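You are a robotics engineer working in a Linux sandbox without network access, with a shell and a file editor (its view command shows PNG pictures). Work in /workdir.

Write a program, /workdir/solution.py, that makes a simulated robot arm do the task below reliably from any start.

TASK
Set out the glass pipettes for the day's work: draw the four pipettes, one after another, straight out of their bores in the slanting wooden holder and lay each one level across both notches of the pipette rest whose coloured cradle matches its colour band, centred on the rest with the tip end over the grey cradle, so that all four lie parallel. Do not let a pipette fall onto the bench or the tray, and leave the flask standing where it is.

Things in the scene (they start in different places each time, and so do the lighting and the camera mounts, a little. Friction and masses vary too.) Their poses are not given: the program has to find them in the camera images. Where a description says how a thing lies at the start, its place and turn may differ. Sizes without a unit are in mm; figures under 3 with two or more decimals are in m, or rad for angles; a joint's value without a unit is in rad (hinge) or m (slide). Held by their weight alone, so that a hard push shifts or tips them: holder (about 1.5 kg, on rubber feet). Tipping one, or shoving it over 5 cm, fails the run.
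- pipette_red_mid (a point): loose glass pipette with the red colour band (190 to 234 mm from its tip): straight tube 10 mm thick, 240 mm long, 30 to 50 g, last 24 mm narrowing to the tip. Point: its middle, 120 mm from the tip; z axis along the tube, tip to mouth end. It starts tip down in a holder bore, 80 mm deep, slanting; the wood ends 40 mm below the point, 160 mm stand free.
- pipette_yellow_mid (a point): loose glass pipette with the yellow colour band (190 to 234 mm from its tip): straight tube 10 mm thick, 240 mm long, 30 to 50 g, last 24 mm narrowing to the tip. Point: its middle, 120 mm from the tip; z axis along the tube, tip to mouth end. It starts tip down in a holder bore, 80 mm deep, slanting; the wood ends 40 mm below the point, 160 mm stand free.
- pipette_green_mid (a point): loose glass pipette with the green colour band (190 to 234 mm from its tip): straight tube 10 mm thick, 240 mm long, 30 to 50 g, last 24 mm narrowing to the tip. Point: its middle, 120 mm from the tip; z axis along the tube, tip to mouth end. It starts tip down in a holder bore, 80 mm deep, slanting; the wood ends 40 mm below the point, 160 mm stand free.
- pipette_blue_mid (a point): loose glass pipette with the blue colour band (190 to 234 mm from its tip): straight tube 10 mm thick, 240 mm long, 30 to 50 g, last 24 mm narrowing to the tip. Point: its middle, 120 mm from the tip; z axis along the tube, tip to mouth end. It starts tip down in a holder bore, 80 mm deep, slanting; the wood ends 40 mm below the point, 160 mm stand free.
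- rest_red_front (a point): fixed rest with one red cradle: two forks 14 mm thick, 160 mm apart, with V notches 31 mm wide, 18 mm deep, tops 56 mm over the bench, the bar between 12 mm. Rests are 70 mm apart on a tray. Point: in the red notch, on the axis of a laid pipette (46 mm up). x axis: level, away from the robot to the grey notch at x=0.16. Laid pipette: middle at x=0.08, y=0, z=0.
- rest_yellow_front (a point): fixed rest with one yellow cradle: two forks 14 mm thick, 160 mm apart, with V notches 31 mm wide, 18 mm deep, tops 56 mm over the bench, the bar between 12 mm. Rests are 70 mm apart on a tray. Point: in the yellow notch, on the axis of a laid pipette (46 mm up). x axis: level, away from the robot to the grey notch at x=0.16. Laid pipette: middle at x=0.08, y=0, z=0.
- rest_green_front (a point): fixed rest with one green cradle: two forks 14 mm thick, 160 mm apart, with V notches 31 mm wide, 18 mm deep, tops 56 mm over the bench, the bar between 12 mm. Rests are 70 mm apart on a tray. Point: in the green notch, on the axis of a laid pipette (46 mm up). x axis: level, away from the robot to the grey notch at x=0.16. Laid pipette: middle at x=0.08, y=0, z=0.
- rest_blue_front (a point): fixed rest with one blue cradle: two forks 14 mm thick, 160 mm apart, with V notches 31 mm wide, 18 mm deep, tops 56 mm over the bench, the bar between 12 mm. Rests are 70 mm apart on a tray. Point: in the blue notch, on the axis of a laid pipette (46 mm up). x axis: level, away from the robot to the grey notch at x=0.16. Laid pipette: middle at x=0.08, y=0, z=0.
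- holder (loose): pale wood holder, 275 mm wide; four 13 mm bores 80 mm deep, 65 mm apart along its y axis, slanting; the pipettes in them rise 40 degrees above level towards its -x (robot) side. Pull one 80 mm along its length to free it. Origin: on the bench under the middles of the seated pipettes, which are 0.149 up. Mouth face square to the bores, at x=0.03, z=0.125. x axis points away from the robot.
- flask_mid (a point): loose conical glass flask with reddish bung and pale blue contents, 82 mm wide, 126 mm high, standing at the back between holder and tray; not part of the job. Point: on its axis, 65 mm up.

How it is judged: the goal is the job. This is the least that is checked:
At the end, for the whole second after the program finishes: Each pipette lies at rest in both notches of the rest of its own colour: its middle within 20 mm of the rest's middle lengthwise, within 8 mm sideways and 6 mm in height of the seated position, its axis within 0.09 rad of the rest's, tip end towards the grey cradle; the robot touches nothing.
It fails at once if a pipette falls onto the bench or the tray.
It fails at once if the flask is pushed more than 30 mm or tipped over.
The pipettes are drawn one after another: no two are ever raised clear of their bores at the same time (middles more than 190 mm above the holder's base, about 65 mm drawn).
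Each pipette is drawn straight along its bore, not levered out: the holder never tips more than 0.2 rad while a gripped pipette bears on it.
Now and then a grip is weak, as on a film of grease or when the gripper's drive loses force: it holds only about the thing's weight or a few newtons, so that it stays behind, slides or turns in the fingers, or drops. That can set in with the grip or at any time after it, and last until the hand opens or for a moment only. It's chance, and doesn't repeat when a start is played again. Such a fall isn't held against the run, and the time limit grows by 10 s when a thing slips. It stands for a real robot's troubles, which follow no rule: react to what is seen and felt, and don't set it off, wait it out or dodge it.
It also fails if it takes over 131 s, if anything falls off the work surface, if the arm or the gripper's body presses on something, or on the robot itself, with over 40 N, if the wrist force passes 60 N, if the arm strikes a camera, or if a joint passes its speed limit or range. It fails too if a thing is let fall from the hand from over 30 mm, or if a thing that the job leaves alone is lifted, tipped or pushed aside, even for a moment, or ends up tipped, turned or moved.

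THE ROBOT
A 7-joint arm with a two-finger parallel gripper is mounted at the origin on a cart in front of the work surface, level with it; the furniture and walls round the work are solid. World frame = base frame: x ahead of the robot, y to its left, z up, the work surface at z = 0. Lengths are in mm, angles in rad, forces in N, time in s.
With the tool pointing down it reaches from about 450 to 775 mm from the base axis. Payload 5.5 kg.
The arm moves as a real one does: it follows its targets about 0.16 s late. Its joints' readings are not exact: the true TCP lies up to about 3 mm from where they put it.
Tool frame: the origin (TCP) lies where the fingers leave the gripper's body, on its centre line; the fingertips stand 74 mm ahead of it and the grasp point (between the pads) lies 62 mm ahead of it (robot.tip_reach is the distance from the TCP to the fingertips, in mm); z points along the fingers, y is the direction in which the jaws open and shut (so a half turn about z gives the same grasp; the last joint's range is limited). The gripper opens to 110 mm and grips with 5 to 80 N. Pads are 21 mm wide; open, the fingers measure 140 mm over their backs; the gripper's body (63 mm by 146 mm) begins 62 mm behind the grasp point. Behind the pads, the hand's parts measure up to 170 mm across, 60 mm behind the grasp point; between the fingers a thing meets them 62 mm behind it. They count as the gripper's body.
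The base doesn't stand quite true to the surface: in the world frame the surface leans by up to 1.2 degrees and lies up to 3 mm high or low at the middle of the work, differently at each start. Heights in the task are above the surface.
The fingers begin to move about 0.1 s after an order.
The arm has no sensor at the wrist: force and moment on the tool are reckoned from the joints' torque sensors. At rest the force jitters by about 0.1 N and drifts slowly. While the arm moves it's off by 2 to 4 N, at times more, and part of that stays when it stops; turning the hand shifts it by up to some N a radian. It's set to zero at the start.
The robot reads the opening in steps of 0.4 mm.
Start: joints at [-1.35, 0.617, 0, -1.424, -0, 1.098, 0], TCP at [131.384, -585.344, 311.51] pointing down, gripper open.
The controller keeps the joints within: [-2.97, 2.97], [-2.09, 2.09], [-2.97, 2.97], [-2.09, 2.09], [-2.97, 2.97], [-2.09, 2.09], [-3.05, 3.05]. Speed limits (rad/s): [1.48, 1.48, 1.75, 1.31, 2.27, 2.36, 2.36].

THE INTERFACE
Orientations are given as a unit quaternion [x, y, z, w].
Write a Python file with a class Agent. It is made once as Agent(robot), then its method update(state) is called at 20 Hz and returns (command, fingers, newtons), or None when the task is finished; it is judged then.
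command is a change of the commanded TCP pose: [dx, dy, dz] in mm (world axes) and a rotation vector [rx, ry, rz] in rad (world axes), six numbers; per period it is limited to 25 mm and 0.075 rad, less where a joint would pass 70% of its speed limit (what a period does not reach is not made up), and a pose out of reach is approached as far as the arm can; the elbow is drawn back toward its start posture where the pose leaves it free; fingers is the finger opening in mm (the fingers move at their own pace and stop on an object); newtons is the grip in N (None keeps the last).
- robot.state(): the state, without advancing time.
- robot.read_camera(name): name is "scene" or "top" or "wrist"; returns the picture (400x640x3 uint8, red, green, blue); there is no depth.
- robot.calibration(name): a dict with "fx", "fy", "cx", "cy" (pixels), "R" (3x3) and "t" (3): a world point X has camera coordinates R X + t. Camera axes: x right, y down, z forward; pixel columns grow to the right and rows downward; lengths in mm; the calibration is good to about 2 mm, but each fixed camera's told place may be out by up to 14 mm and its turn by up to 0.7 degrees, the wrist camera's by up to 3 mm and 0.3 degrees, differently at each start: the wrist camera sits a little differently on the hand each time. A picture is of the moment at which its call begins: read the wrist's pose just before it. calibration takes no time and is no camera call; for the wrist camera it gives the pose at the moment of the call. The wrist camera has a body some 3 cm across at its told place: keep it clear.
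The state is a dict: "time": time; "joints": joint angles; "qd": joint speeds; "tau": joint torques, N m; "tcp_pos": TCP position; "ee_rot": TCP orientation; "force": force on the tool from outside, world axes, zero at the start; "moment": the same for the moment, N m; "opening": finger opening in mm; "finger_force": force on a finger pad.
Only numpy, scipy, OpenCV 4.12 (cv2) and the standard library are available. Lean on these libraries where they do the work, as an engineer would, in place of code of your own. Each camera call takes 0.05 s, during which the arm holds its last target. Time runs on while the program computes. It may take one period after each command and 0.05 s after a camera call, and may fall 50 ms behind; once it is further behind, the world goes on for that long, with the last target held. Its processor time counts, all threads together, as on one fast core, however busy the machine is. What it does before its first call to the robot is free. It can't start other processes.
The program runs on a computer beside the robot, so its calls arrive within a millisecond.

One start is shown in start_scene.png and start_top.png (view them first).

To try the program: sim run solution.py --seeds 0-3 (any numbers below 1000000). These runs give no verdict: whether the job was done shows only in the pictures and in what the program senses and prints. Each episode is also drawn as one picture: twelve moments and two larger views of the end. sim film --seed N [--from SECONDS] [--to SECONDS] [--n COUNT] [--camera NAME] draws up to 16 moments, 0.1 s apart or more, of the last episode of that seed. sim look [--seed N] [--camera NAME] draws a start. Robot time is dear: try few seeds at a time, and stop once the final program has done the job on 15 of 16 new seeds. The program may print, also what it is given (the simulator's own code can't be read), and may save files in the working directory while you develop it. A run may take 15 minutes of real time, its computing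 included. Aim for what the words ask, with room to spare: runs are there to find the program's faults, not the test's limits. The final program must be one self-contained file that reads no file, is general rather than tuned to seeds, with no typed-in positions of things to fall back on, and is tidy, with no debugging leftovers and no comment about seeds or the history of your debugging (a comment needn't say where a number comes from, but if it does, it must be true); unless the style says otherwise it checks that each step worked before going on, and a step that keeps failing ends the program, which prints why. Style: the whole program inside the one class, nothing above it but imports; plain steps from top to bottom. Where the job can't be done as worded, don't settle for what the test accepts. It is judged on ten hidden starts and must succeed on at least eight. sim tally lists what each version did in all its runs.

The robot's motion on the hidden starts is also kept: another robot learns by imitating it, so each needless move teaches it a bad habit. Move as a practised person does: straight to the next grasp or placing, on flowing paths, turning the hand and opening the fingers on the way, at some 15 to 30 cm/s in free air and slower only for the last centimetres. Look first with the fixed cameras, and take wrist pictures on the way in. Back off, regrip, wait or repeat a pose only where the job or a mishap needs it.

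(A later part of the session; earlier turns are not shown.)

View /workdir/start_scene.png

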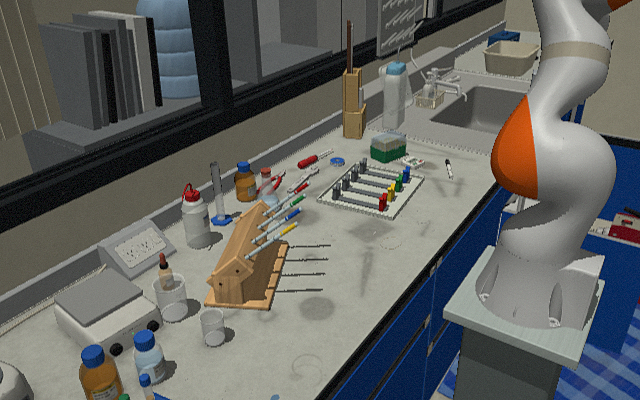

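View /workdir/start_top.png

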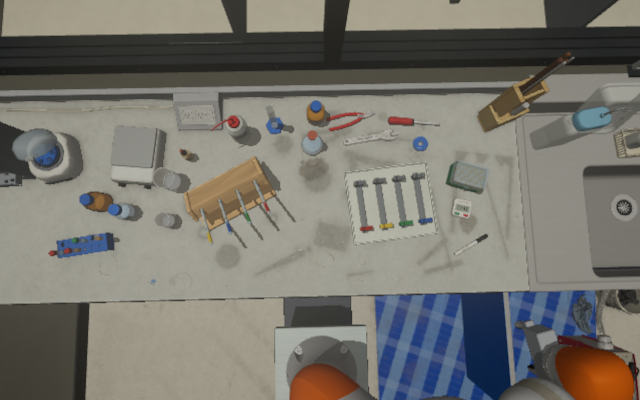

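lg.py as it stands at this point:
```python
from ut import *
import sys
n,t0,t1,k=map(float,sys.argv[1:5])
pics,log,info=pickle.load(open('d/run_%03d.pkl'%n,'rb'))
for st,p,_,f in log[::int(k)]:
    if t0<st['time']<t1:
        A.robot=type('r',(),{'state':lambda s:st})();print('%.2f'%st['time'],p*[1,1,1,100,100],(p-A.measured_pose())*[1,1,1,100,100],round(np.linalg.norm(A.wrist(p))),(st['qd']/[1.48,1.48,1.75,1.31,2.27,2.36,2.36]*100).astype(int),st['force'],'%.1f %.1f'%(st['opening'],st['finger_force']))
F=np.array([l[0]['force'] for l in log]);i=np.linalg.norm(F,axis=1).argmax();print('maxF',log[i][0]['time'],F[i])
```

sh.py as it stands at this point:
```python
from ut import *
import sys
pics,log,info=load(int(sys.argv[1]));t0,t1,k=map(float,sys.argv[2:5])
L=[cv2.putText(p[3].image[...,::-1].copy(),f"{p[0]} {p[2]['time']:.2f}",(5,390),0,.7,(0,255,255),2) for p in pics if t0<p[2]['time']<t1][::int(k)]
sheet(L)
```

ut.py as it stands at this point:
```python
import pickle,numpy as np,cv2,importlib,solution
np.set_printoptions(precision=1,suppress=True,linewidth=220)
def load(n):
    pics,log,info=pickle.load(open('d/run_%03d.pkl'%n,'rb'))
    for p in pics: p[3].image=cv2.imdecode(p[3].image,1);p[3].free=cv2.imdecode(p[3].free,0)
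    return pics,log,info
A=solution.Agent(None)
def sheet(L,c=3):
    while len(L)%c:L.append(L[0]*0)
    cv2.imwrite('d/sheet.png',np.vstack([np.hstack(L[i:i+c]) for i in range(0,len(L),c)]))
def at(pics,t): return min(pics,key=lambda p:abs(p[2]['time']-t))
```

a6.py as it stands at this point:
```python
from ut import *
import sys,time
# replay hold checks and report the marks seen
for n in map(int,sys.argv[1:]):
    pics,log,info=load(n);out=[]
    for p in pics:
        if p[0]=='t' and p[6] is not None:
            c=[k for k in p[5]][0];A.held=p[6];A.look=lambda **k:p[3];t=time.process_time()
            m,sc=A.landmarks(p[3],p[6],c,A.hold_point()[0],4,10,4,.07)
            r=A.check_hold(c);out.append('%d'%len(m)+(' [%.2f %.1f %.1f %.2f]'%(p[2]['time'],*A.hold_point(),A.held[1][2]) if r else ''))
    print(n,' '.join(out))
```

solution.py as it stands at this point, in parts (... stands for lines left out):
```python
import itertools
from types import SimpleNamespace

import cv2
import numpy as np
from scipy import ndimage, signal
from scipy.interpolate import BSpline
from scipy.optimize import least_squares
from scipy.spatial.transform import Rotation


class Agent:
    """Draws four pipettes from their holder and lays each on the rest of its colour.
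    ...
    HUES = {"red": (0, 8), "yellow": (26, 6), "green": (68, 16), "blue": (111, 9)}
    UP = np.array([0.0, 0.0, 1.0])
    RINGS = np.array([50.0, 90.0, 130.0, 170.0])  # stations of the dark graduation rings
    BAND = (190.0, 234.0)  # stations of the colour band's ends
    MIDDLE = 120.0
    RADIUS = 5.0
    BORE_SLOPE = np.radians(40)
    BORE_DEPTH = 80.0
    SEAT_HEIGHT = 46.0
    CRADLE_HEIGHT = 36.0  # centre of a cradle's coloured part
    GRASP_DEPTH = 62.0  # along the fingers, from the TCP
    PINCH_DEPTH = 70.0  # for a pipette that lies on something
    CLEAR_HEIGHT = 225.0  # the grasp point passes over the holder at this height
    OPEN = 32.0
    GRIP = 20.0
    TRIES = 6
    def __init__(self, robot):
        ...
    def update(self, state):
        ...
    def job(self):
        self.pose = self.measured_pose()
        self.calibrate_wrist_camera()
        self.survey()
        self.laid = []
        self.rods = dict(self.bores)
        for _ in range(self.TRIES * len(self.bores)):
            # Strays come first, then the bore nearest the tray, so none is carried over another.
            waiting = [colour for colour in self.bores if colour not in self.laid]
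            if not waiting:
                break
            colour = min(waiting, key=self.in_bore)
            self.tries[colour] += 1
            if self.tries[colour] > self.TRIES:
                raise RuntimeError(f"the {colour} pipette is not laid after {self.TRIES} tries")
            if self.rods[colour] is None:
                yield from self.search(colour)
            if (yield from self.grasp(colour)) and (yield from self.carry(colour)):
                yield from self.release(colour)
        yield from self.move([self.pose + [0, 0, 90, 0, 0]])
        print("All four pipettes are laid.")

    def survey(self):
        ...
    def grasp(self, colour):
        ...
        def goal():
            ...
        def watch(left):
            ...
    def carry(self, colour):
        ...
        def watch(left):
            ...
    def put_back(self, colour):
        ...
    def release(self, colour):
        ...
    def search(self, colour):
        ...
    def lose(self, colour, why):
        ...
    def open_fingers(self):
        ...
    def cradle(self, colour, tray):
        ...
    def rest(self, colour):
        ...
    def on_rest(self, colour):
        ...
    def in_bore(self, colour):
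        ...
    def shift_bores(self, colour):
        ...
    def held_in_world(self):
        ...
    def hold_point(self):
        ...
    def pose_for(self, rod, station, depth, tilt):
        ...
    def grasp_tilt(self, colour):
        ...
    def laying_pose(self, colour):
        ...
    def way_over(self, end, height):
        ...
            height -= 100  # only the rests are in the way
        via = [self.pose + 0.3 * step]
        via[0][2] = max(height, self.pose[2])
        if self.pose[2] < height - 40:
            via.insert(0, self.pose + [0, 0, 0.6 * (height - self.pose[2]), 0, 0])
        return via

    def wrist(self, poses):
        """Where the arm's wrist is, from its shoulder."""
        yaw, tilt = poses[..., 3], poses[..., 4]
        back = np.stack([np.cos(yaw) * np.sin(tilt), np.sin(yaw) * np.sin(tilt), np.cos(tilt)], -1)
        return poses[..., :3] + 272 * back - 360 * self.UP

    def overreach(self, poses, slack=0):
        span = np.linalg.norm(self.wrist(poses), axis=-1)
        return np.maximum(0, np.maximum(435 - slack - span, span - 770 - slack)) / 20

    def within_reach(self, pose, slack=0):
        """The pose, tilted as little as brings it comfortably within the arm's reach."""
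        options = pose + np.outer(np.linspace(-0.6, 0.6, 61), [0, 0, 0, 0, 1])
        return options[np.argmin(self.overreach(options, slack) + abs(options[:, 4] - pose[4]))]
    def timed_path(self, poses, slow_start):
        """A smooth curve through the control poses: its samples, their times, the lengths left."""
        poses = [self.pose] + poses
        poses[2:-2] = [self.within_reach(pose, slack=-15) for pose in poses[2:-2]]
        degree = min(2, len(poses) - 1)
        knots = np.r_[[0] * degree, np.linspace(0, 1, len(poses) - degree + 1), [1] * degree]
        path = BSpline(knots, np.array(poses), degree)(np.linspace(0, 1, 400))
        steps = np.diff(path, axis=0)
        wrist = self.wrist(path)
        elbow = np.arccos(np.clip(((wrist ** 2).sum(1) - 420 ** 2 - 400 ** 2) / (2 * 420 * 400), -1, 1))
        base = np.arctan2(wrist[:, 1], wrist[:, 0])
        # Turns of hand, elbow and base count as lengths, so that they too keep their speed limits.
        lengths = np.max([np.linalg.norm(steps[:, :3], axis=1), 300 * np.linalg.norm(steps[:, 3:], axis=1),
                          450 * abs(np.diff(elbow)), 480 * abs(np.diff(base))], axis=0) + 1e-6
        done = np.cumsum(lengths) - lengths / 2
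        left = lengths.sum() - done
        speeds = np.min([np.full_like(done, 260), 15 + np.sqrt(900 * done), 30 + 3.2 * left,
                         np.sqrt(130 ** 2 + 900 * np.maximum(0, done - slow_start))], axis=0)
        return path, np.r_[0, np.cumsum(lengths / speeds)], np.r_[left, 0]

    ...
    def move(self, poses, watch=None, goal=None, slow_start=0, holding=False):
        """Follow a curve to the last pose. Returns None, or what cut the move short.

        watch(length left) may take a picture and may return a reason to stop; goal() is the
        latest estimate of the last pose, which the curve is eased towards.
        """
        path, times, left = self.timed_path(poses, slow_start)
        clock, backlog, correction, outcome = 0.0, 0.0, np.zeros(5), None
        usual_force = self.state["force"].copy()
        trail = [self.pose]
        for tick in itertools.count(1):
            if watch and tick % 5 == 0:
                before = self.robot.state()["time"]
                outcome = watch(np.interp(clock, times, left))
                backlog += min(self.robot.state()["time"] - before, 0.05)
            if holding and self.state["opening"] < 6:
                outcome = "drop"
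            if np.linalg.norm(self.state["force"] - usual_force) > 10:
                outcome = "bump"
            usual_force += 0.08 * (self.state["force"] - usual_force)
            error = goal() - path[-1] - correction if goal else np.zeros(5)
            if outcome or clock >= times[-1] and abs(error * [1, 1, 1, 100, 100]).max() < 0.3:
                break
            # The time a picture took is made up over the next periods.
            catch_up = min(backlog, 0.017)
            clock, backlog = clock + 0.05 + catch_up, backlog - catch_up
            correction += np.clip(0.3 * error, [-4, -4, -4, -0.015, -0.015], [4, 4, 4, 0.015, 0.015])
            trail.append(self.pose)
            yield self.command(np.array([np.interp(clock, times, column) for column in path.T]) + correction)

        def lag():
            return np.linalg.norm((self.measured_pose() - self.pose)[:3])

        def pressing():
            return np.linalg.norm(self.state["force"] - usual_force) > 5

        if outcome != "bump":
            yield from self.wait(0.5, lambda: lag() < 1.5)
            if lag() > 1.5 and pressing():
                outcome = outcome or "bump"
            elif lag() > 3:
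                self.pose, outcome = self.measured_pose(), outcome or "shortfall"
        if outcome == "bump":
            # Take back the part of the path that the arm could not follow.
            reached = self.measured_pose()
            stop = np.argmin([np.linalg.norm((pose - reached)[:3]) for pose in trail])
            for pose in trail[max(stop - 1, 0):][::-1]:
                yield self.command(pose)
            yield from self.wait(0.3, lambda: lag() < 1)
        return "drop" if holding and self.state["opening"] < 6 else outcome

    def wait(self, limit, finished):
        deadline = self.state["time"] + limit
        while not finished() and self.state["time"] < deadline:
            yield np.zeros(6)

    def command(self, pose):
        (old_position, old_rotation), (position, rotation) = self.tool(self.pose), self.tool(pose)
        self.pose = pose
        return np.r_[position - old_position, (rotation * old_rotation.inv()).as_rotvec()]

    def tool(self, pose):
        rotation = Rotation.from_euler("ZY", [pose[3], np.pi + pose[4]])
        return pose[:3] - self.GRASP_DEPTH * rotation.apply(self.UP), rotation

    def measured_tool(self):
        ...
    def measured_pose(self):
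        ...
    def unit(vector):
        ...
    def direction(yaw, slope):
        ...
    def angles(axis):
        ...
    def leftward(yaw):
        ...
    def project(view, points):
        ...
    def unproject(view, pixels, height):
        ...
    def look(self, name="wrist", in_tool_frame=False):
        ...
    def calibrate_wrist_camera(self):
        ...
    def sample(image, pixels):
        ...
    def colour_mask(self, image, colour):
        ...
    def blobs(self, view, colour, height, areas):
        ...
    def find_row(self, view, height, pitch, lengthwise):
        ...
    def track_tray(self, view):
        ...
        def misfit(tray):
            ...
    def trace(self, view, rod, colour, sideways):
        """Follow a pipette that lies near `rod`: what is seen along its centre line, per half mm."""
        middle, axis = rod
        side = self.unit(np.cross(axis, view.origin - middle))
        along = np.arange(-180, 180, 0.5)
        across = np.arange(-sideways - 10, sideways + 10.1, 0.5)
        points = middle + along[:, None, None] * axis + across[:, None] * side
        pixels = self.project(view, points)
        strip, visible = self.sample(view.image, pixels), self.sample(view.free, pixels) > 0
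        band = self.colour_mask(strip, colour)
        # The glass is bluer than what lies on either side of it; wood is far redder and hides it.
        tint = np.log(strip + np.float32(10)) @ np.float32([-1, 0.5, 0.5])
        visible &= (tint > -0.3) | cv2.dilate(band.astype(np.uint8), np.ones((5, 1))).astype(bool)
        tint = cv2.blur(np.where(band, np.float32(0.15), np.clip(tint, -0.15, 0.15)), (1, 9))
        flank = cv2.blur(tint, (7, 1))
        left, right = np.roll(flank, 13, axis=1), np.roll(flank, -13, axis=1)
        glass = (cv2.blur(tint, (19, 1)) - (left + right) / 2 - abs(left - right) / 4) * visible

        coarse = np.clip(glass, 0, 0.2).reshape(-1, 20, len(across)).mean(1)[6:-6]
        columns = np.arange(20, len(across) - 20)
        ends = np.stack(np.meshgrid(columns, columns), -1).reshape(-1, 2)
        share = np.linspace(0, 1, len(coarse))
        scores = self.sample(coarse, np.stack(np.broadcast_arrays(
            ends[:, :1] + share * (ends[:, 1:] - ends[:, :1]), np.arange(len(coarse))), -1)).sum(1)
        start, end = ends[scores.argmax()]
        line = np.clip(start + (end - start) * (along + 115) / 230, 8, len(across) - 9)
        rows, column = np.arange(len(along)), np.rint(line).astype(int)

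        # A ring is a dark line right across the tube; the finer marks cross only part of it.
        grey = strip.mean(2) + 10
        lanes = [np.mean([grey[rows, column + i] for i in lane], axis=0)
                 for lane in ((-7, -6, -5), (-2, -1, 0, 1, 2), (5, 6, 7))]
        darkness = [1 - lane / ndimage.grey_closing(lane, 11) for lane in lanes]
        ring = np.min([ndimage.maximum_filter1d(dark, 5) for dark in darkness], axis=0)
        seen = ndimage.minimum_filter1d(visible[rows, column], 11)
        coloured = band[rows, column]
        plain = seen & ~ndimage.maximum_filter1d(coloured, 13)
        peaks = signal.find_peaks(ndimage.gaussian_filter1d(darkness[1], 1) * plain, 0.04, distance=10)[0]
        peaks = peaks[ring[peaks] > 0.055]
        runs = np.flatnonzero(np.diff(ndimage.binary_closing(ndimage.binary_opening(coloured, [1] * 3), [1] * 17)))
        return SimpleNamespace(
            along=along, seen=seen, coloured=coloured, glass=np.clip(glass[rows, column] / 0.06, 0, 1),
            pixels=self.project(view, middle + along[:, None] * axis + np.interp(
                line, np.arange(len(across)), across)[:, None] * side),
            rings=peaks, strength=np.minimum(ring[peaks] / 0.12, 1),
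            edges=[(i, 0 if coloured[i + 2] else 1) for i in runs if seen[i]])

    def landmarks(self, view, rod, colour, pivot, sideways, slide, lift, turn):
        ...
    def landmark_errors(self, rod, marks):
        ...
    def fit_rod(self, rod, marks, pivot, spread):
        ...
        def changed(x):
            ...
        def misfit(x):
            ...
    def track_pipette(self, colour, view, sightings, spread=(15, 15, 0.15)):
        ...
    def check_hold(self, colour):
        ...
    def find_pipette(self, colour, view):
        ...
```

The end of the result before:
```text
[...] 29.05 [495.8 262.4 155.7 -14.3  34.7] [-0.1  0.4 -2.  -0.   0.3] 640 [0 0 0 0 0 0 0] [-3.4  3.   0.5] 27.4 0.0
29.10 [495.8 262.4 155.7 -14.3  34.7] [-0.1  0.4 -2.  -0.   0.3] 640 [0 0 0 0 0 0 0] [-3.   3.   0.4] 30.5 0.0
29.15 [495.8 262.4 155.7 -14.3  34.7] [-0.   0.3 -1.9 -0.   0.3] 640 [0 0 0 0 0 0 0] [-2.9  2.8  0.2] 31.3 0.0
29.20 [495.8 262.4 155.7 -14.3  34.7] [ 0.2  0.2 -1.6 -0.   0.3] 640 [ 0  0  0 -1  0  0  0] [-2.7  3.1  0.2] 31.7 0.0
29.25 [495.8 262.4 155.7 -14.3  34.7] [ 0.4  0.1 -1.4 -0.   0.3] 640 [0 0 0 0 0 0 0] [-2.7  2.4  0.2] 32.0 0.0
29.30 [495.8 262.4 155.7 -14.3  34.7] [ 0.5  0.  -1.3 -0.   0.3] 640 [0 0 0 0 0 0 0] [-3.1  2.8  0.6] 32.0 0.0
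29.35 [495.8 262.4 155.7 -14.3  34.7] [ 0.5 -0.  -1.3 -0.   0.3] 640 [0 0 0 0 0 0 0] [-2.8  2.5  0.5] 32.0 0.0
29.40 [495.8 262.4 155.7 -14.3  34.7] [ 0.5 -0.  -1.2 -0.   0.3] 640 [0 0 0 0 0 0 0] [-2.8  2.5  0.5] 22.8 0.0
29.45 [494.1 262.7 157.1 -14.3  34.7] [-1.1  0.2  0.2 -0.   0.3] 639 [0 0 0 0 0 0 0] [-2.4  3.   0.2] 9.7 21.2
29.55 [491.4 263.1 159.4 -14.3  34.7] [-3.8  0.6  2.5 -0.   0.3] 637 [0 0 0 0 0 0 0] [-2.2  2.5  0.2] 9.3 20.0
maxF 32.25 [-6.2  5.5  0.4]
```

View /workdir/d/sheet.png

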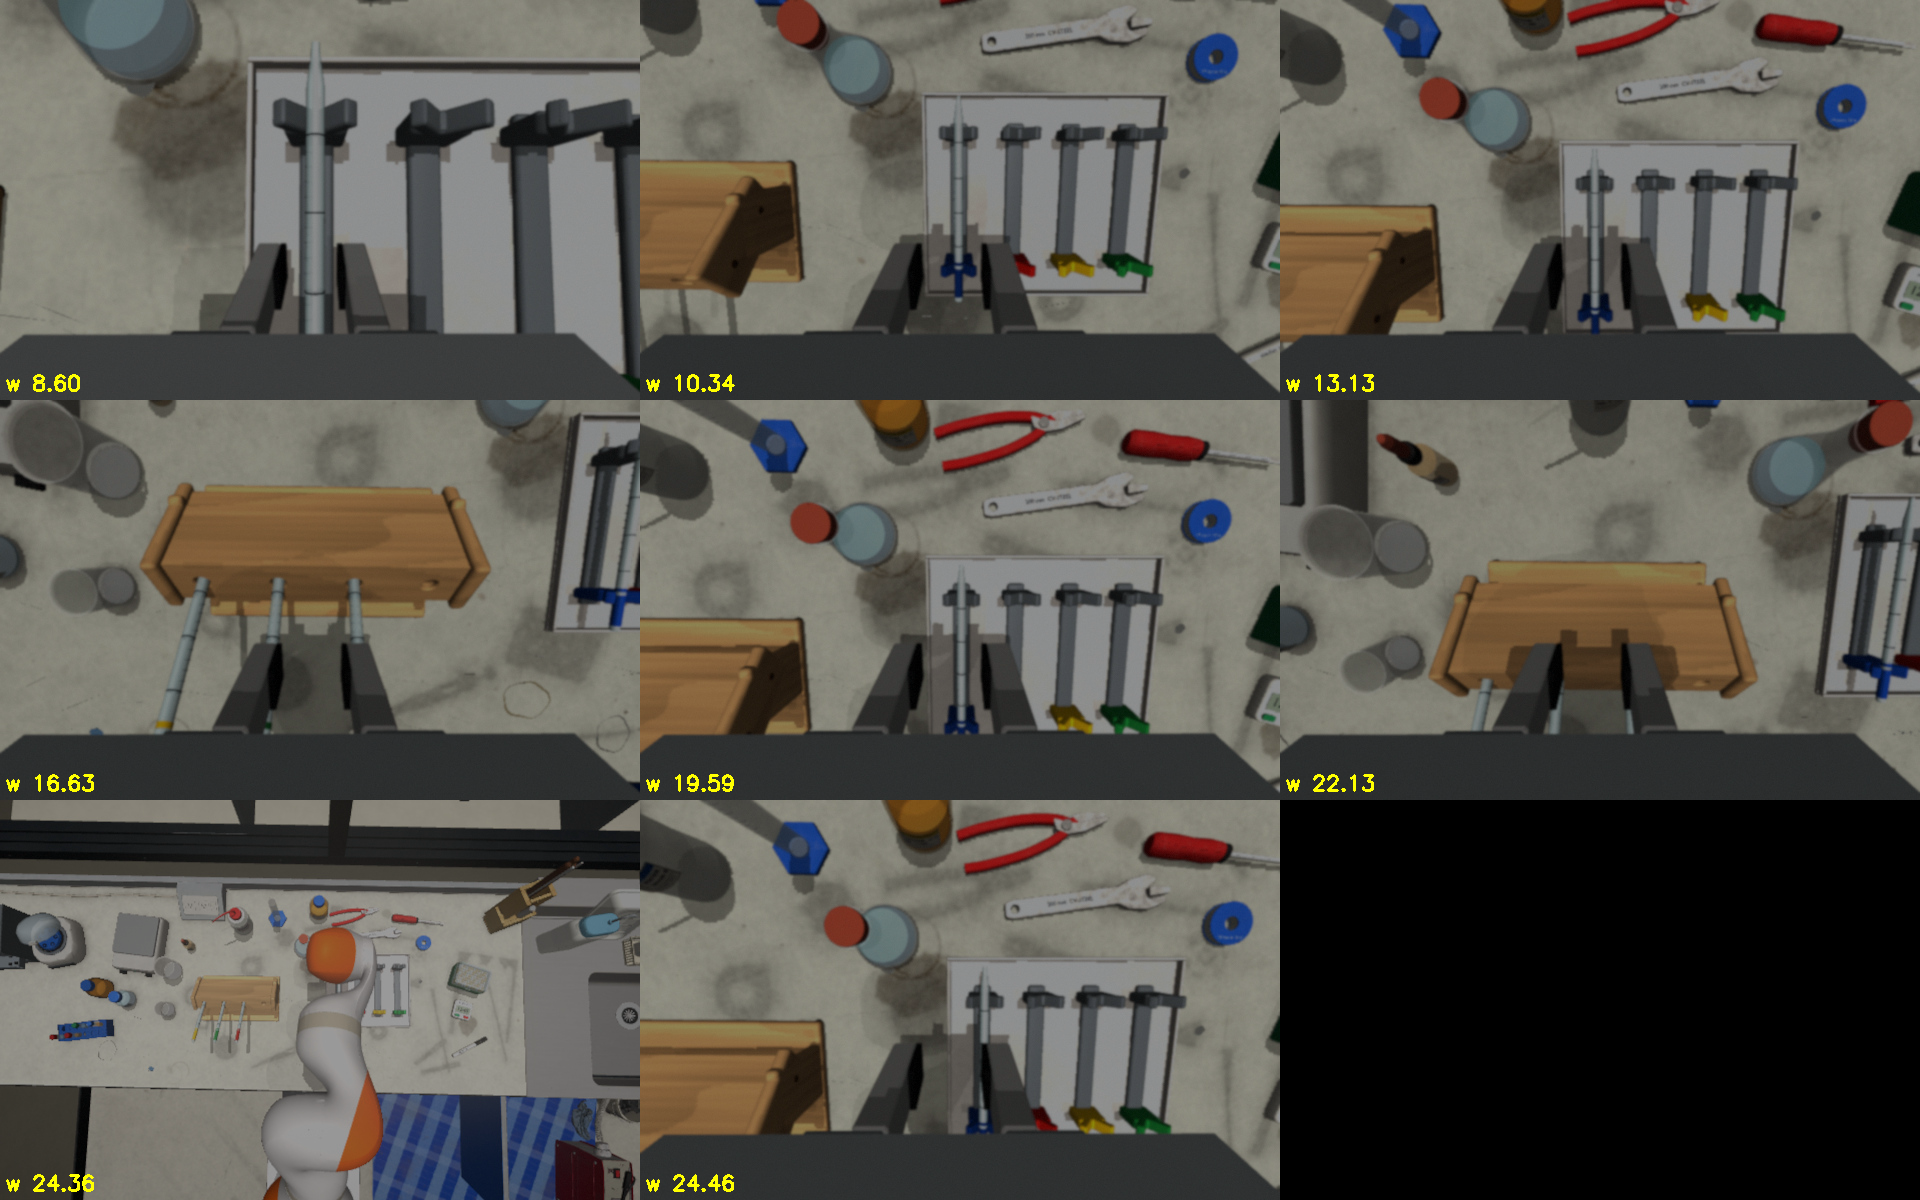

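```bash
cd /workdir; python3 lg.py 7 13.6 16 1; python3 sh.py 7 13.5 16.5 1; python3 lg.py 7 18 19.5 2
```

View /workdir/d/sheet.png

```text
13.65 [ 534.6 -137.1  177.8   13.2  -30.8] [ 18.7 -44.8 -32.5   9.  -11. ] 482 [-41  14  13  -6  11 -28 -42] [0.4 5.3 1.4] 9.3 40.0
13.70 [ 537.8 -144.7  167.7   14.7  -32.7] [ 17.6 -43.2 -36.9   8.5 -10.5] 483 [-52  20  19  -5  15 -32 -50] [-1.9  2.5  1.5] 9.3 40.0
13.75 [ 540.3 -150.4  156.3   15.9  -34.1] [ 15.4 -38.7 -40.9   7.5  -9.3] 483 [-59  27  25  -4  17 -34 -54] [-0.2  3.3  1.5] 9.3 40.0
13.80 [ 541.7 -153.7  139.4   16.6  -34.9] [ 12.5 -31.9 -49.1   6.1  -7.7] 482 [-58  31  27  -2  15 -33 -51] [-0.6  1.3  0.8] 9.3 40.0
13.90 [ 541.7 -153.7  122.    16.6  -34.9] [  6.2 -15.7 -48.4   3.1  -3.9] 481 [-36  25  18  -1   8 -22 -30] [-1.2  0.6 -0.7] 9.3 40.0
13.95 [ 541.7 -153.7  105.3   16.6  -34.9] [  4.2 -10.7 -57.    2.1  -2.7] 481 [-28  29  15  -1   6 -24 -24] [-1.4  1.8  3.9] 9.3 40.0
14.00 [ 541.7 -153.7   94.5   16.6  -34.9] [  2.5  -7.  -57.    1.5  -1.8] 481 [-19  36  10  -2   3 -27 -18] [-2.2 -0.1  2.6] 9.3 40.0
14.05 [ 541.7 -153.7   85.3   16.6  -34.9] [  1.5  -4.8 -52.8   1.   -1.3] 481 [-11  40   7  -2   2 -28 -13] [0.3 1.8 0.8] 9.3 40.0
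14.10 [ 541.7 -153.7   75.1   16.6  -34.9] [  1.1  -3.6 -48.9   0.8  -1. ] 482 [ -7  39   4  -1   0 -25  -9] [-0.6  1.5 -0.3] 9.3 40.0
14.20 [ 541.7 -153.7   66.8   16.6  -34.9] [  1.1  -2.9 -34.2   0.6  -0.8] 482 [ -2  23   1   0   0 -14  -4] [-1.8  2.5 -1.6] 9.3 40.0
14.25 [ 541.7 -153.7   60.2   16.6  -34.9] [  1.   -2.7 -33.    0.6  -0.8] 483 [ -1  22   1   0   0 -14  -3] [-0.4  1.3  0.9] 9.3 40.0
14.30 [ 541.7 -153.7   56.1   16.6  -34.9] [  0.9  -2.6 -29.3   0.5  -0.7] 483 [ -1  23   1   1   0 -13  -2] [-1.1  3.8  2.3] 9.3 40.0
14.35 [ 541.7 -153.7   52.6   16.6  -34.9] [  0.9  -2.6 -25.1   0.5  -0.7] 483 [ -1  22   1   1   0 -12  -2] [-1.4  1.1  0. ] 9.3 40.0
14.40 [ 541.7 -153.7   49.6   16.6  -34.9] [  1.   -2.6 -21.    0.5  -0.7] 484 [  0  19   0   1   0 -10  -1] [-0.8  2.1  1. ] 9.3 40.0
14.45 [ 541.7 -153.7   47.    16.6  -34.9] [  1.   -2.6 -17.7   0.5  -0.7] 484 [ 0 15  0  1  0 -8 -1] [-1.2  1.9 -0.6] 9.3 40.0
14.50 [ 541.7 -153.7   44.8   16.6  -34.9] [  1.1  -2.6 -15.1   0.5  -0.7] 484 [ 0 13  0  1  0 -7  0] [-0.9  1.3 -0.5] 9.3 40.0
14.55 [ 541.7 -153.7   43.    16.6  -34.9] [  1.1  -2.6 -13.    0.5  -0.7] 485 [ 0 10  0  1  0 -5  0] [-1.3  2.5  0.3] 9.3 40.0
14.60 [ 541.7 -153.7   41.6   16.6  -34.9] [  1.1  -2.6 -11.1   0.5  -0.7] 485 [ 0  9  0  1 -1 -4  0] [-0.5  3.6  1.3] 9.3 40.0
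14.65 [ 541.7 -153.7   41.6   16.6  -34.9] [ 1.  -2.6 -8.4  0.5 -0.6] 485 [ 0  7  0  1 -1 -4  0] [0.7 0.1 3.6] 9.3 40.0
14.70 [ 541.7 -153.7   41.6   16.6  -34.9] [ 0.9 -2.4 -6.1  0.5 -0.6] 485 [-1  5  0  2 -1 -4  0] [-1.5 -9.  12.7] 9.3 40.1
14.75 [ 541.7 -153.7   41.6   16.6  -34.9] [ 0.4 -1.6 -4.8  0.6 -0.5] 485 [ 0  3  0  1  0 -2  0] [ -1.3 -13.1  18.1] 9.3 40.1
14.80 [ 541.7 -153.7   41.6   16.6  -34.9] [ 0.2 -1.2 -4.   0.6 -0.4] 485 [ 0  2  0  0  0 -1  0] [ -2.6 -15.4  19.7] 9.3 40.0
14.85 [ 541.7 -153.7   41.6   16.6  -34.9] [ 0.  -0.9 -3.5  0.6 -0.4] 485 [0 1 0 0 0 0 0] [ -2.3 -16.9  21.8] 9.3 40.0
14.90 [ 541.7 -153.7   41.6   16.6  -34.9] [-0.1 -0.7 -3.3  0.6 -0.3] 485 [0 0 0 0 0 0 0] [ -2.2 -17.4  22.2] 9.3 40.0
14.95 [ 541.7 -153.7   41.6   16.6  -34.9] [-0.1 -0.7 -3.2  0.6 -0.3] 485 [0 0 0 0 0 0 0] [  0.9 -18.   15.1] 9.3 40.0
15.00 [ 541.7 -153.7   41.6   16.6  -34.9] [-0.1 -0.6 -3.1  0.6 -0.3] 485 [0 0 0 0 0 0 0] [ -1.3 -17.2  21. ] 9.3 40.0
15.05 [ 541.7 -153.7   41.6   16.6  -34.9] [-0.1 -0.6 -3.   0.6 -0.3] 485 [0 0 0 0 0 0 0] [ -2.  -17.2  22.3] 9.3 40.0
15.10 [ 541.7 -153.7   41.6   16.6  -34.9] [-0.2 -0.6 -3.   0.6 -0.3] 485 [0 0 0 0 0 0 0] [ -2.6 -17.1  23. ] 9.3 40.0
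15.15 [ 541.7 -153.7   43.    16.6  -34.9] [-0.2 -0.6 -1.7  0.6 -0.3] 485 [0 0 0 0 0 0 0] [ -2.7 -17.1  23.3] 9.3 40.0
15.20 [ 541.7 -153.7   44.8   16.6  -34.9] [-0.2 -0.6  0.2  0.6 -0.3] 484 [0 0 0 0 0 0 0] [ -2.4 -17.2  22.5] 9.3 40.0
15.25 [ 541.7 -153.7   47.    16.6  -34.9] [-0.1 -0.7  2.2  0.6 -0.3] 484 [0 0 0 0 0 0 0] [  2.6 -16.9  11.2] 9.3 40.0
15.30 [ 541.7 -153.7   47.    16.6  -34.9] [ 0.  -0.9  1.7  0.6 -0.4] 484 [ 0 -2  0  0  0  1  0] [  3.6 -11.3   7. ] 9.3 40.1
15.35 [ 541.7 -153.7   47.    16.6  -34.9] [ 0.3 -1.4  0.7  0.6 -0.4] 484 [ 0 -3  0 -1  0  2  0] [ 1.8 -4.9  3.5] 9.3 40.1
15.40 [ 541.7 -153.7   47.    16.6  -34.9] [ 0.6 -2.  -0.3  0.5 -0.5] 484 [ 0 -3  0 -1  0  2  0] [ 1.2 -1.1  2.8] 9.3 40.1
15.45 [ 541.7 -153.7   47.    16.6  -34.9] [ 0.8 -2.2 -1.1  0.5 -0.6] 484 [ 0 -1  0  0  0  1  0] [ 0.4 -0.8  2.6] 9.3 40.0
15.50 [ 541.7 -153.7   47.    16.6  -34.9] [ 0.9 -2.3 -1.5  0.5 -0.6] 484 [ 0 -1  0  0  0  0  0] [-0.1  0.4  2.7] 9.3 40.0
15.55 [ 541.7 -153.7   47.    16.6  -34.9] [ 0.9 -2.4 -1.8  0.5 -0.6] 484 [0 0 0 0 0 0 0] [-0.2  0.6  2.6] 9.3 40.0
15.60 [ 541.7 -153.7   47.    16.6  -34.9] [ 0.9 -2.4 -1.9  0.5 -0.6] 484 [0 0 0 0 0 0 0] [-0.6  0.7  2.3] 9.3 40.0
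15.65 [ 541.7 -153.7   47.    16.6  -34.9] [ 0.9 -2.4 -2.   0.5 -0.6] 484 [0 0 0 0 0 0 0] [-0.5  0.9  2.1] 9.3 40.0
15.70 [ 541.7 -153.7   47.    16.6  -34.9] [ 0.9 -2.4 -2.1  0.5 -0.6] 484 [0 0 0 0 0 0 0] [-0.3  0.7  2.3] 9.3 40.0
15.75 [ 541.7 -153.7   47.    16.6  -34.9] [ 0.9 -2.4 -2.1  0.5 -0.6] 484 [0 0 0 0 0 0 0] [-0.6  0.7  2.1] 9.3 40.0
15.80 [ 541.7 -153.7   47.    16.6  -34.9] [ 1.  -2.5 -2.   0.5 -0.6] 484 [0 0 0 0 0 0 0] [-1.   3.4  1.1] 18.1 0.0
15.85 [ 541.7 -153.7   49.4   16.6  -34.9] [ 1.  -2.6  0.4  0.5 -0.6] 484 [0 0 0 0 0 0 0] [-1.3  3.4  1.2] 27.0 0.0
15.95 [ 541.7 -153.7   53.2   16.5  -34.9] [ 1.  -2.6  4.1  0.5 -0.6] 483 [0 0 0 0 0 0 0] [-1.1  3.4  1. ] 31.3 0.0
maxF 15.15 [ -2.7 -17.1  23.3]
18.10 [500.6 164.9 172.4 -41.6  34. ] [ 10.9  -5.3 -33.6   0.2   5.3] 602 [-10  31   3  26   6   8  -5] [-0.6  2.5  1.4] 32.0 0.0
18.20 [501.7 164.3 163.5 -41.5  34.6] [  6.5  -5.1 -27.6   0.5   2.5] 603 [-9 29  3 18  3  2 -6] [1.3 1.6 1.4] 32.0 0.0
18.35 [502.2 163.9 155.2 -41.5  34.9] [  2.8  -3.7 -17.1   0.5   0.3] 603 [-3 12  1  5  0 -1 -2] [ 0.6  1.5 -0.9] 32.0 0.0
18.45 [502.3 163.8 150.4 -41.6  34.9] [  1.8  -3.4 -14.6   0.5  -0.2] 603 [-2  9  1  1  0 -3 -1] [-0.3  1.   0.9] 32.0 0.0
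18.55 [502.3 163.7 148.9 -41.6  34.9] [ 1.3 -3.  -9.4  0.5 -0.5] 602 [-1  6  1  0  0 -3  0] [-0.1  1.7 -1.9] 32.0 0.0
18.65 [502.3 163.7 148.9 -41.6  34.9] [ 1.2 -2.9 -4.9  0.5 -0.6] 602 [-1  3  1  0  0 -2  0] [ 0.5  0.7 -0.8] 32.0 0.0
18.75 [502.3 163.7 148.9 -41.6  34.9] [ 1.1 -2.8 -3.   0.5 -0.6] 602 [0 1 1 0 0 0 0] [ 0.3  1.  -0.4] 32.0 0.0
18.85 [502.3 163.7 148.9 -41.6  34.9] [ 1.1 -2.8 -2.5  0.5 -0.6] 602 [0 0 0 0 0 0 0] [0.6 1.6 0.1] 32.0 0.0
18.95 [502.3 163.7 148.9 -41.6  34.9] [ 1.1 -2.8 -2.3  0.5 -0.6] 602 [0 0 0 0 0 0 0] [0.5 2.1 0.1] 32.0 0.0
19.05 [501.3 166.6 151.3 -42.1  35.6] [0. 0. 0. 0. 0.] 603 [0 0 0 0 0 0 0] [0.4 1.9 0.1] 32.0 0.0
19.15 [501.3 166.6 151.3 -42.1  35.6] [-0.  0.  0.  0.  0.] 603 [0 0 0 0 0 0 0] [0.2 2.  0.1] 32.0 0.0
19.25 [499.7 167.3 152.7 -42.1  35.6] [-1.6  0.7  1.5  0.  -0. ] 602 [0 0 0 0 0 0 0] [ 0.   0.6 -0.2] 9.7 20.8
19.40 [493.5 170.  158.4 -42.1  35.6] [-7.5  3.5  7.   0.  -0. ] 597 [ 0 -2  0 -2  0  0  0] [ 1.  -1.3 -1.2] 9.3 20.0
maxF 15.15 [ -2.7 -17.1  23.3]
```

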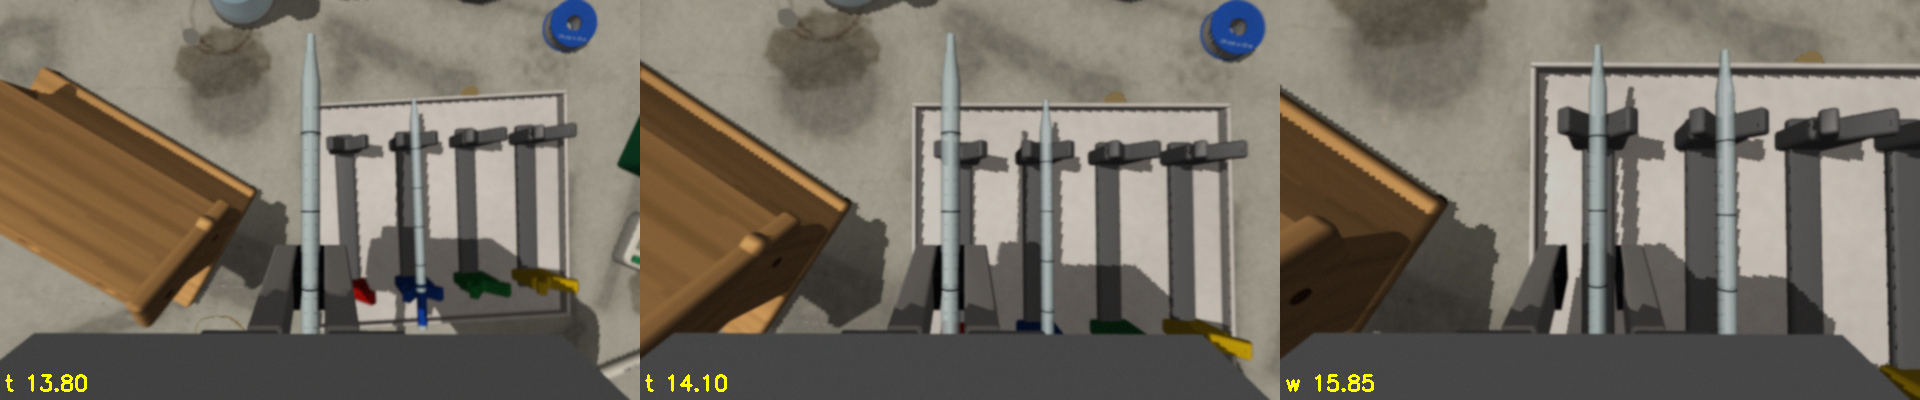

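```bash
cd /workdir; python3 - <<'E'
s=open('solution.py').read()
def rep(a,b):
    global s
    assert s.count(a)==1,(s.count(a),a)
    s=s.replace(a,b)
rep('''        wrist = self.wrist(path)
        elbow = np.arccos(np.clip(((wrist ** 2).sum(1) - 420 ** 2 - 400 ** 2) / (2 * 420 * 400), -1, 1))
        base = np.arctan2(wrist[:, 1], wrist[:, 0])
        # Turns of hand, elbow and base count as lengths, so that they too keep their speed limits.
        lengths = np.max([np.linalg.norm(steps[:, :3], axis=1), 300 * np.linalg.norm(steps[:, 3:], axis=1),
                          450 * abs(np.diff(elbow)), 480 * abs(np.diff(base))], axis=0) + 1e-6
''','''        lengths = np.hypot(np.linalg.norm(steps[:, :3], axis=1), 200 * np.linalg.norm(steps[:, 3:], axis=1)) + 1e-6
''')
rep('''    def wrist(self, poses):
        """Where the arm's wrist is, from its shoulder."""
''','''    def overreach(self, poses, slack=0):
        """A cost that grows as the wrist comes too near the shoulder or too far from it."""
''')
rep('''        return poses[..., :3] + 272 * back - 360 * self.UP

    def overreach(self, poses, slack=0):
        span = np.linalg.norm(self.wrist(poses), axis=-1)
''','''        span = np.linalg.norm(poses[..., :3] + 272 * back - 360 * self.UP, axis=-1)
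''')
rep('''            clock, backlog = clock + 0.05 + catch_up, backlog - catch_up
            correction += np.clip(0.3 * error, [-4, -4, -4, -0.015, -0.015], [4, 4, 4, 0.015, 0.015])
            trail.append(self.pose)
            yield self.command(np.array([np.interp(clock, times, column) for column in path.T]) + correction)
''','''            easing = np.clip(0.3 * error, [-4, -4, -4, -0.015, -0.015], [4, 4, 4, 0.015, 0.015])
            share = self.share_allowed(on_path(clock + 0.05 + catch_up) + correction + easing)
            clock, backlog = clock + share * (0.05 + catch_up), backlog - catch_up
            correction += share * easing
            trail.append(self.pose)
            yield self.command(on_path(clock) + correction)
''')
rep('''        path, times, left = self.timed_path(poses, slow_start)
''','''        path, times, left = self.timed_path(poses, slow_start)
        on_path = interp1d(times, path, axis=0, bounds_error=False, fill_value=(path[0], path[-1]))
''')
rep("import BSpline","import BSpline, interp1d")
rep('''    def command(self, pose):
        (old_position, old_rotation), (position, rotation) = self.tool(self.pose), self.tool(pose)
        self.pose = pose
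        return np.r_[position - old_position, (rotation * old_rotation.inv()).as_rotvec()]
''','''    def step_to(self, pose):
        (old_position, old_rotation), (position, rotation) = self.tool(self.pose), self.tool(pose)
        return np.r_[position - old_position, (rotation * old_rotation.inv()).as_rotvec()]

    def command(self, pose):
        step, self.pose = self.step_to(pose), pose
        return step

    def share_allowed(self, pose):
        """How much of the step to this pose fits in one period without the controller cutting it short."""
        joints = self.state["joints"] + 0.16 * self.state["qd"]
        point, frame, columns = np.zeros(3), np.eye(3), []
        for angle, (axis, link) in zip(joints, self.ARM):
            columns.append((point, frame @ axis))
            frame = frame @ cv2.Rodrigues(angle * np.array(axis, float))[0]
            point = point + link * frame[:, 2]
        origins, axes = np.array(columns).transpose(1, 0, 2)
        jacobian = np.c_[np.cross(axes, point - origins), axes].T
        step = self.step_to(pose)
        load = max(*abs(np.linalg.pinv(jacobian) @ step) / (0.55 * 0.05 * self.JOINT_SPEEDS),
                   np.linalg.norm(step[:3]) / 22, np.linalg.norm(step[3:]) / 0.065)
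        return 1 / max(load, 1)
''')
rep('''    TRIES = 6
''','''    TRIES = 6
    # Each joint's axis, and the length of the link after it.
    ARM = [((0, 0, 1), 360), ((0, 1, 0), 0), ((0, 0, 1), 420), ((0, -1, 0), 0),
           ((0, 0, 1), 400), ((0, 1, 0), 0), ((0, 0, 1), 210)]
    JOINT_SPEEDS = np.array([1.48, 1.48, 1.75, 1.31, 2.27, 2.36, 2.36])
''')
rep('''        self.pose = self.measured_pose()
        self.calibrate_wrist_camera()
        self.survey()
''','''        self.calibrate_wrist_camera()
        self.survey()
        self.pose = self.measured_pose()
''')
rep('''            return np.linalg.norm(self.state["force"] - usual_force) > 5

        if outcome != "bump":
            yield from self.wait(0.5, lambda: lag() < 1.5)
            if lag() > 1.5 and pressing():
                outcome = outcome or "bump"
            elif lag() > 3:
''','''            return np.linalg.norm(self.state["force"] - usual_force) > 7

        if outcome != "bump":
            yield from self.wait(0.5, lambda: lag() < 1.5 or pressing())
            if pressing():
                outcome = outcome or "bump"
            elif lag() > 1.5:
''')
rep('''        glass = (cv2.blur(tint, (19, 1)) - (left + right) / 2 - abs(left - right) / 4) * visible
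''','''        glass = np.clip(cv2.blur(tint, (19, 1)) - (left + right) / 2 - abs(left - right) / 4, 0, 0.15)
        # Being round, it also darkens towards both of its edges.
        grey = strip.mean(2, dtype=np.float32) + 10
        shade = cv2.blur(np.log(grey), (3, 9))
        rims = np.maximum(np.roll(shade, 9, axis=1), np.roll(shade, -9, axis=1))
        glass = (glass + 0.5 * np.clip(cv2.erode(shade, np.ones((1, 7))) - rims, 0, 0.2)) * visible
''')
rep("        grey = strip.mean(2) + 10\n","")
rep("np.clip(glass, 0, 0.2).reshape","glass.reshape")
rep("glass[rows, column] / 0.06","glass[rows, column] / 0.08")
open('solution.py','w').write(s)
E
sed -i 's/A.wrist(p)/p[:3]/' lg.py
cat > a7.py <<'E'
from ut import *
pics,log,info=pickle.load(open('d/run_007.pkl','rb'))
for (st,p,_,f),(s0,p0,_,_) in zip(log[1:],log):
    if 13<st['time']<14: A.state=st;A.pose=p0;print('%.2f %.2f'%(st['time'],A.share_allowed(p)),end='; ')
print()
# laid pipettes and seated ones, seen from perturbed guesses
rng=np.random.default_rng(0)
for n in range(8):
    pics,log,info=load(n);A.tray=info['tray'];A.rest_order=info['order'];A.rest_slope=0;out=[]
    for p in pics:
        if p[0]!='w' or p[1]!='wrist':continue
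        for c,rod in p[5].items():
            if rod is None: continue
            r=A.rest(c)
            if np.linalg.norm(rod[0]-r[0])<8:
                u=A.project(p[3],np.array([rod[0]-70*rod[1],rod[0]+10*rod[1]]));d=np.linalg.norm(p[3].origin-rod[0])
                if (u[:,0]>20).all() and (u[:,0]<620).all() and u[0,1]>5 and u[1,1]<310 and p[3].free[int(u[1,1]),int(u[1,0])]:
                    g=(rod[0]+rng.uniform(-8,8,3),rod[1]);m,sc=A.landmarks(p[3],g,c,120,15,20,20,.25)
                    out.append('%d:%d/%.1f/%.1f'%(d,len(m),sc,abs(A.landmark_errors(rod,m)).max() if m else 0))
    print(n,' '.join(out))
E
python3 a7.py; python3 a6.py 0 1 2 3 4 5 6 7
```

```text
13.05 1.00; 13.10 1.00; 13.15 1.00; 13.20 1.00; 13.30 0.97; 13.35 0.93; 13.40 1.00; 13.45 1.00; 13.50 0.76; 13.60 0.74; 13.65 0.75; 13.70 1.00; 13.75 1.00; 13.80 1.00; 13.90 1.00; 13.95 1.00; 
0 147:3/4.7/3.9 364:6/7.9/1.3 400:6/7.9/1.8 425:6/8.4/2.0 164:3/4.5/2.2 147:3/4.6/3.0 402:6/8.3/1.6 445:6/8.0/2.2 445:6/7.9/2.1 205:3/4.5/6.0 164:3/4.4/2.6 147:3/4.4/2.2 445:6/8.5/1.7 279:3/4.6/1.5 319:3/4.5/3.2 244:3/4.5/0.6
1 150:3/4.2/4.2 360:1/1.7/18.4 398:2/3.9/15.7 210:3/4.5/4.0 150:3/4.4/3.0 401:2/4.0/16.1 170:3/2.2/1.8 166:3/2.5/1.6 150:3/4.4/3.3 446:6/6.2/2.3 169:3/2.3/2.2 210:3/2.6/5.1 150:3/4.3/2.4 323:4/5.6/3.2 252:3/2.1/1.2 281:4/2.9/2.8 241:4/5.1/0.8
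2 148:3/4.5/2.6 200:3/4.5/3.5 149:3/4.1/2.9 445:5/5.8/2.7 165:3/2.9/2.5 149:3/4.1/2.4
3 149:3/4.6/2.3 349:5/7.7/2.2 162:3/4.6/2.0 149:3/4.5/2.2 385:5/7.5/2.5 351:5/7.7/1.9 206:3/4.4/6.2 149:3/4.6/1.8 380:4/6.6/2.7 166:3/3.6/3.1 206:3/4.5/4.6 162:3/4.5/1.7 149:3/4.6/2.4 247:3/3.2/1.9 276:3/4.3/6.3 246:3/4.4/1.1 237:4/5.5/0.6
4 147:3/4.6/3.9
5 149:3/4.3/1.7 166:3/2.5/3.0 149:3/4.2/1.7 164:1/1.4/16.8 202:3/4.5/3.1 149:3/4.5/1.4 204:1/1.6/20.9 166:3/2.2/3.2 150:3/4.2/1.5 277:1/0.7/8.1 318:4/5.8/2.6 250:3/1.7/1.3 239:4/5.3/0.9
6 150:3/4.6/3.9 321:5/4.7/1.1 347:5/4.9/1.5 208:3/4.6/3.7 150:3/4.5/1.4 348:5/5.2/1.6 167:3/3.1/1.7 163:3/2.7/2.1 150:3/4.4/0.7 384:6/7.2/1.4 429:6/6.9/2.0 168:3/3.5/2.2 208:3/4.1/3.1 150:3/4.5/1.9 320:4/6.0/2.6 249:3/2.6/1.5 278:4/4.8/1.4 238:4/5.6/1.0
7 150:3/4.6/2.1 350:5/7.7/2.3 171:3/4.5/2.5 157:3/4.6/4.0 391:5/7.5/2.8 355:4/6.8/2.3 208:3/4.2/6.0 150:3/4.5/1.8 388:5/7.0/2.3 354:4/6.9/2.2 383:4/6.5/2.7 168:3/3.7/3.1 207:3/4.4/4.1 164:3/4.4/1.6 150:3/4.5/2.0 249:3/3.4/1.4 277:3/4.2/6.7 248:3/4.6/0.8 238:4/6.1/0.7
0 2 2 2 3 3 3 3 3 3 3 2 2 2 3 3 3 3 3 3 3 3 2 2 2 3 3 3 3 3 3 3 3 3 3 2 2 2 3 2 2 2 2 3 2 2 2 2 3 2 2 2 2 2 2 2 2 2 2 2 2 2 2
1 2 2 2 3 3 3 3 3 3 3 2 2 3 3 3 3 3 3 3 3 3 3 2 2 3 3 3 3 3 3 3 3 3 3 3 2 2 3 3 2 2 2 3 3 3 3 3 3 3 3 3 3 3 3
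2 2 2 2 3 3 3 3 3 3 3 3 3 2 2 2 3 3 3 3 3 3 3 3 2 2 2 3 2 2 2 2 3 3 3 3 3 3 3 3 2 2 2 3 [32.80 123.1 63.9 -0.34] 3 2 2 2 2 3 2 2 2 2 3 2 2 2 2 3 2 2 2 2 3 2 2 2 2 3 2
3 2 2 3 3 3 3 3 3 3 3 3 3 2 2 3 3 3 3 3 3 3 3 3 3 2 2 3 3 3 3 3 3 3 3 3 3 3 2 2 3 3 3 3 3 3 3 3 3 3 3
4 2 2 3 3 3 3 3 3 3 3
5 2 2 3 3 3 3 3 3 3 3 3 3 2 2 3 3 3 3 3 3 3 3 3 3 3 2 2 3 3 3 3 3 3 3 3 3 3 2 2 2 3 3 3 3 3 3 3 3 3
6 2 2 3 3 3 3 3 3 3 2 2 3 3 3 3 3 3 3 3 3 2 2 3 3 3 3 3 3 3 3 3 2 2 2 2 2 2 3 3 3 3 3 3 3 3 3 3 3 3
7 2 2 3 3 3 3 3 3 3 3 2 2 3 3 3 3 3 3 3 3 2 2 3 3 3 3 3 3 3 3 3 3 3 2 2 3 3 3 3 3 3 3 3 3 3 3
```

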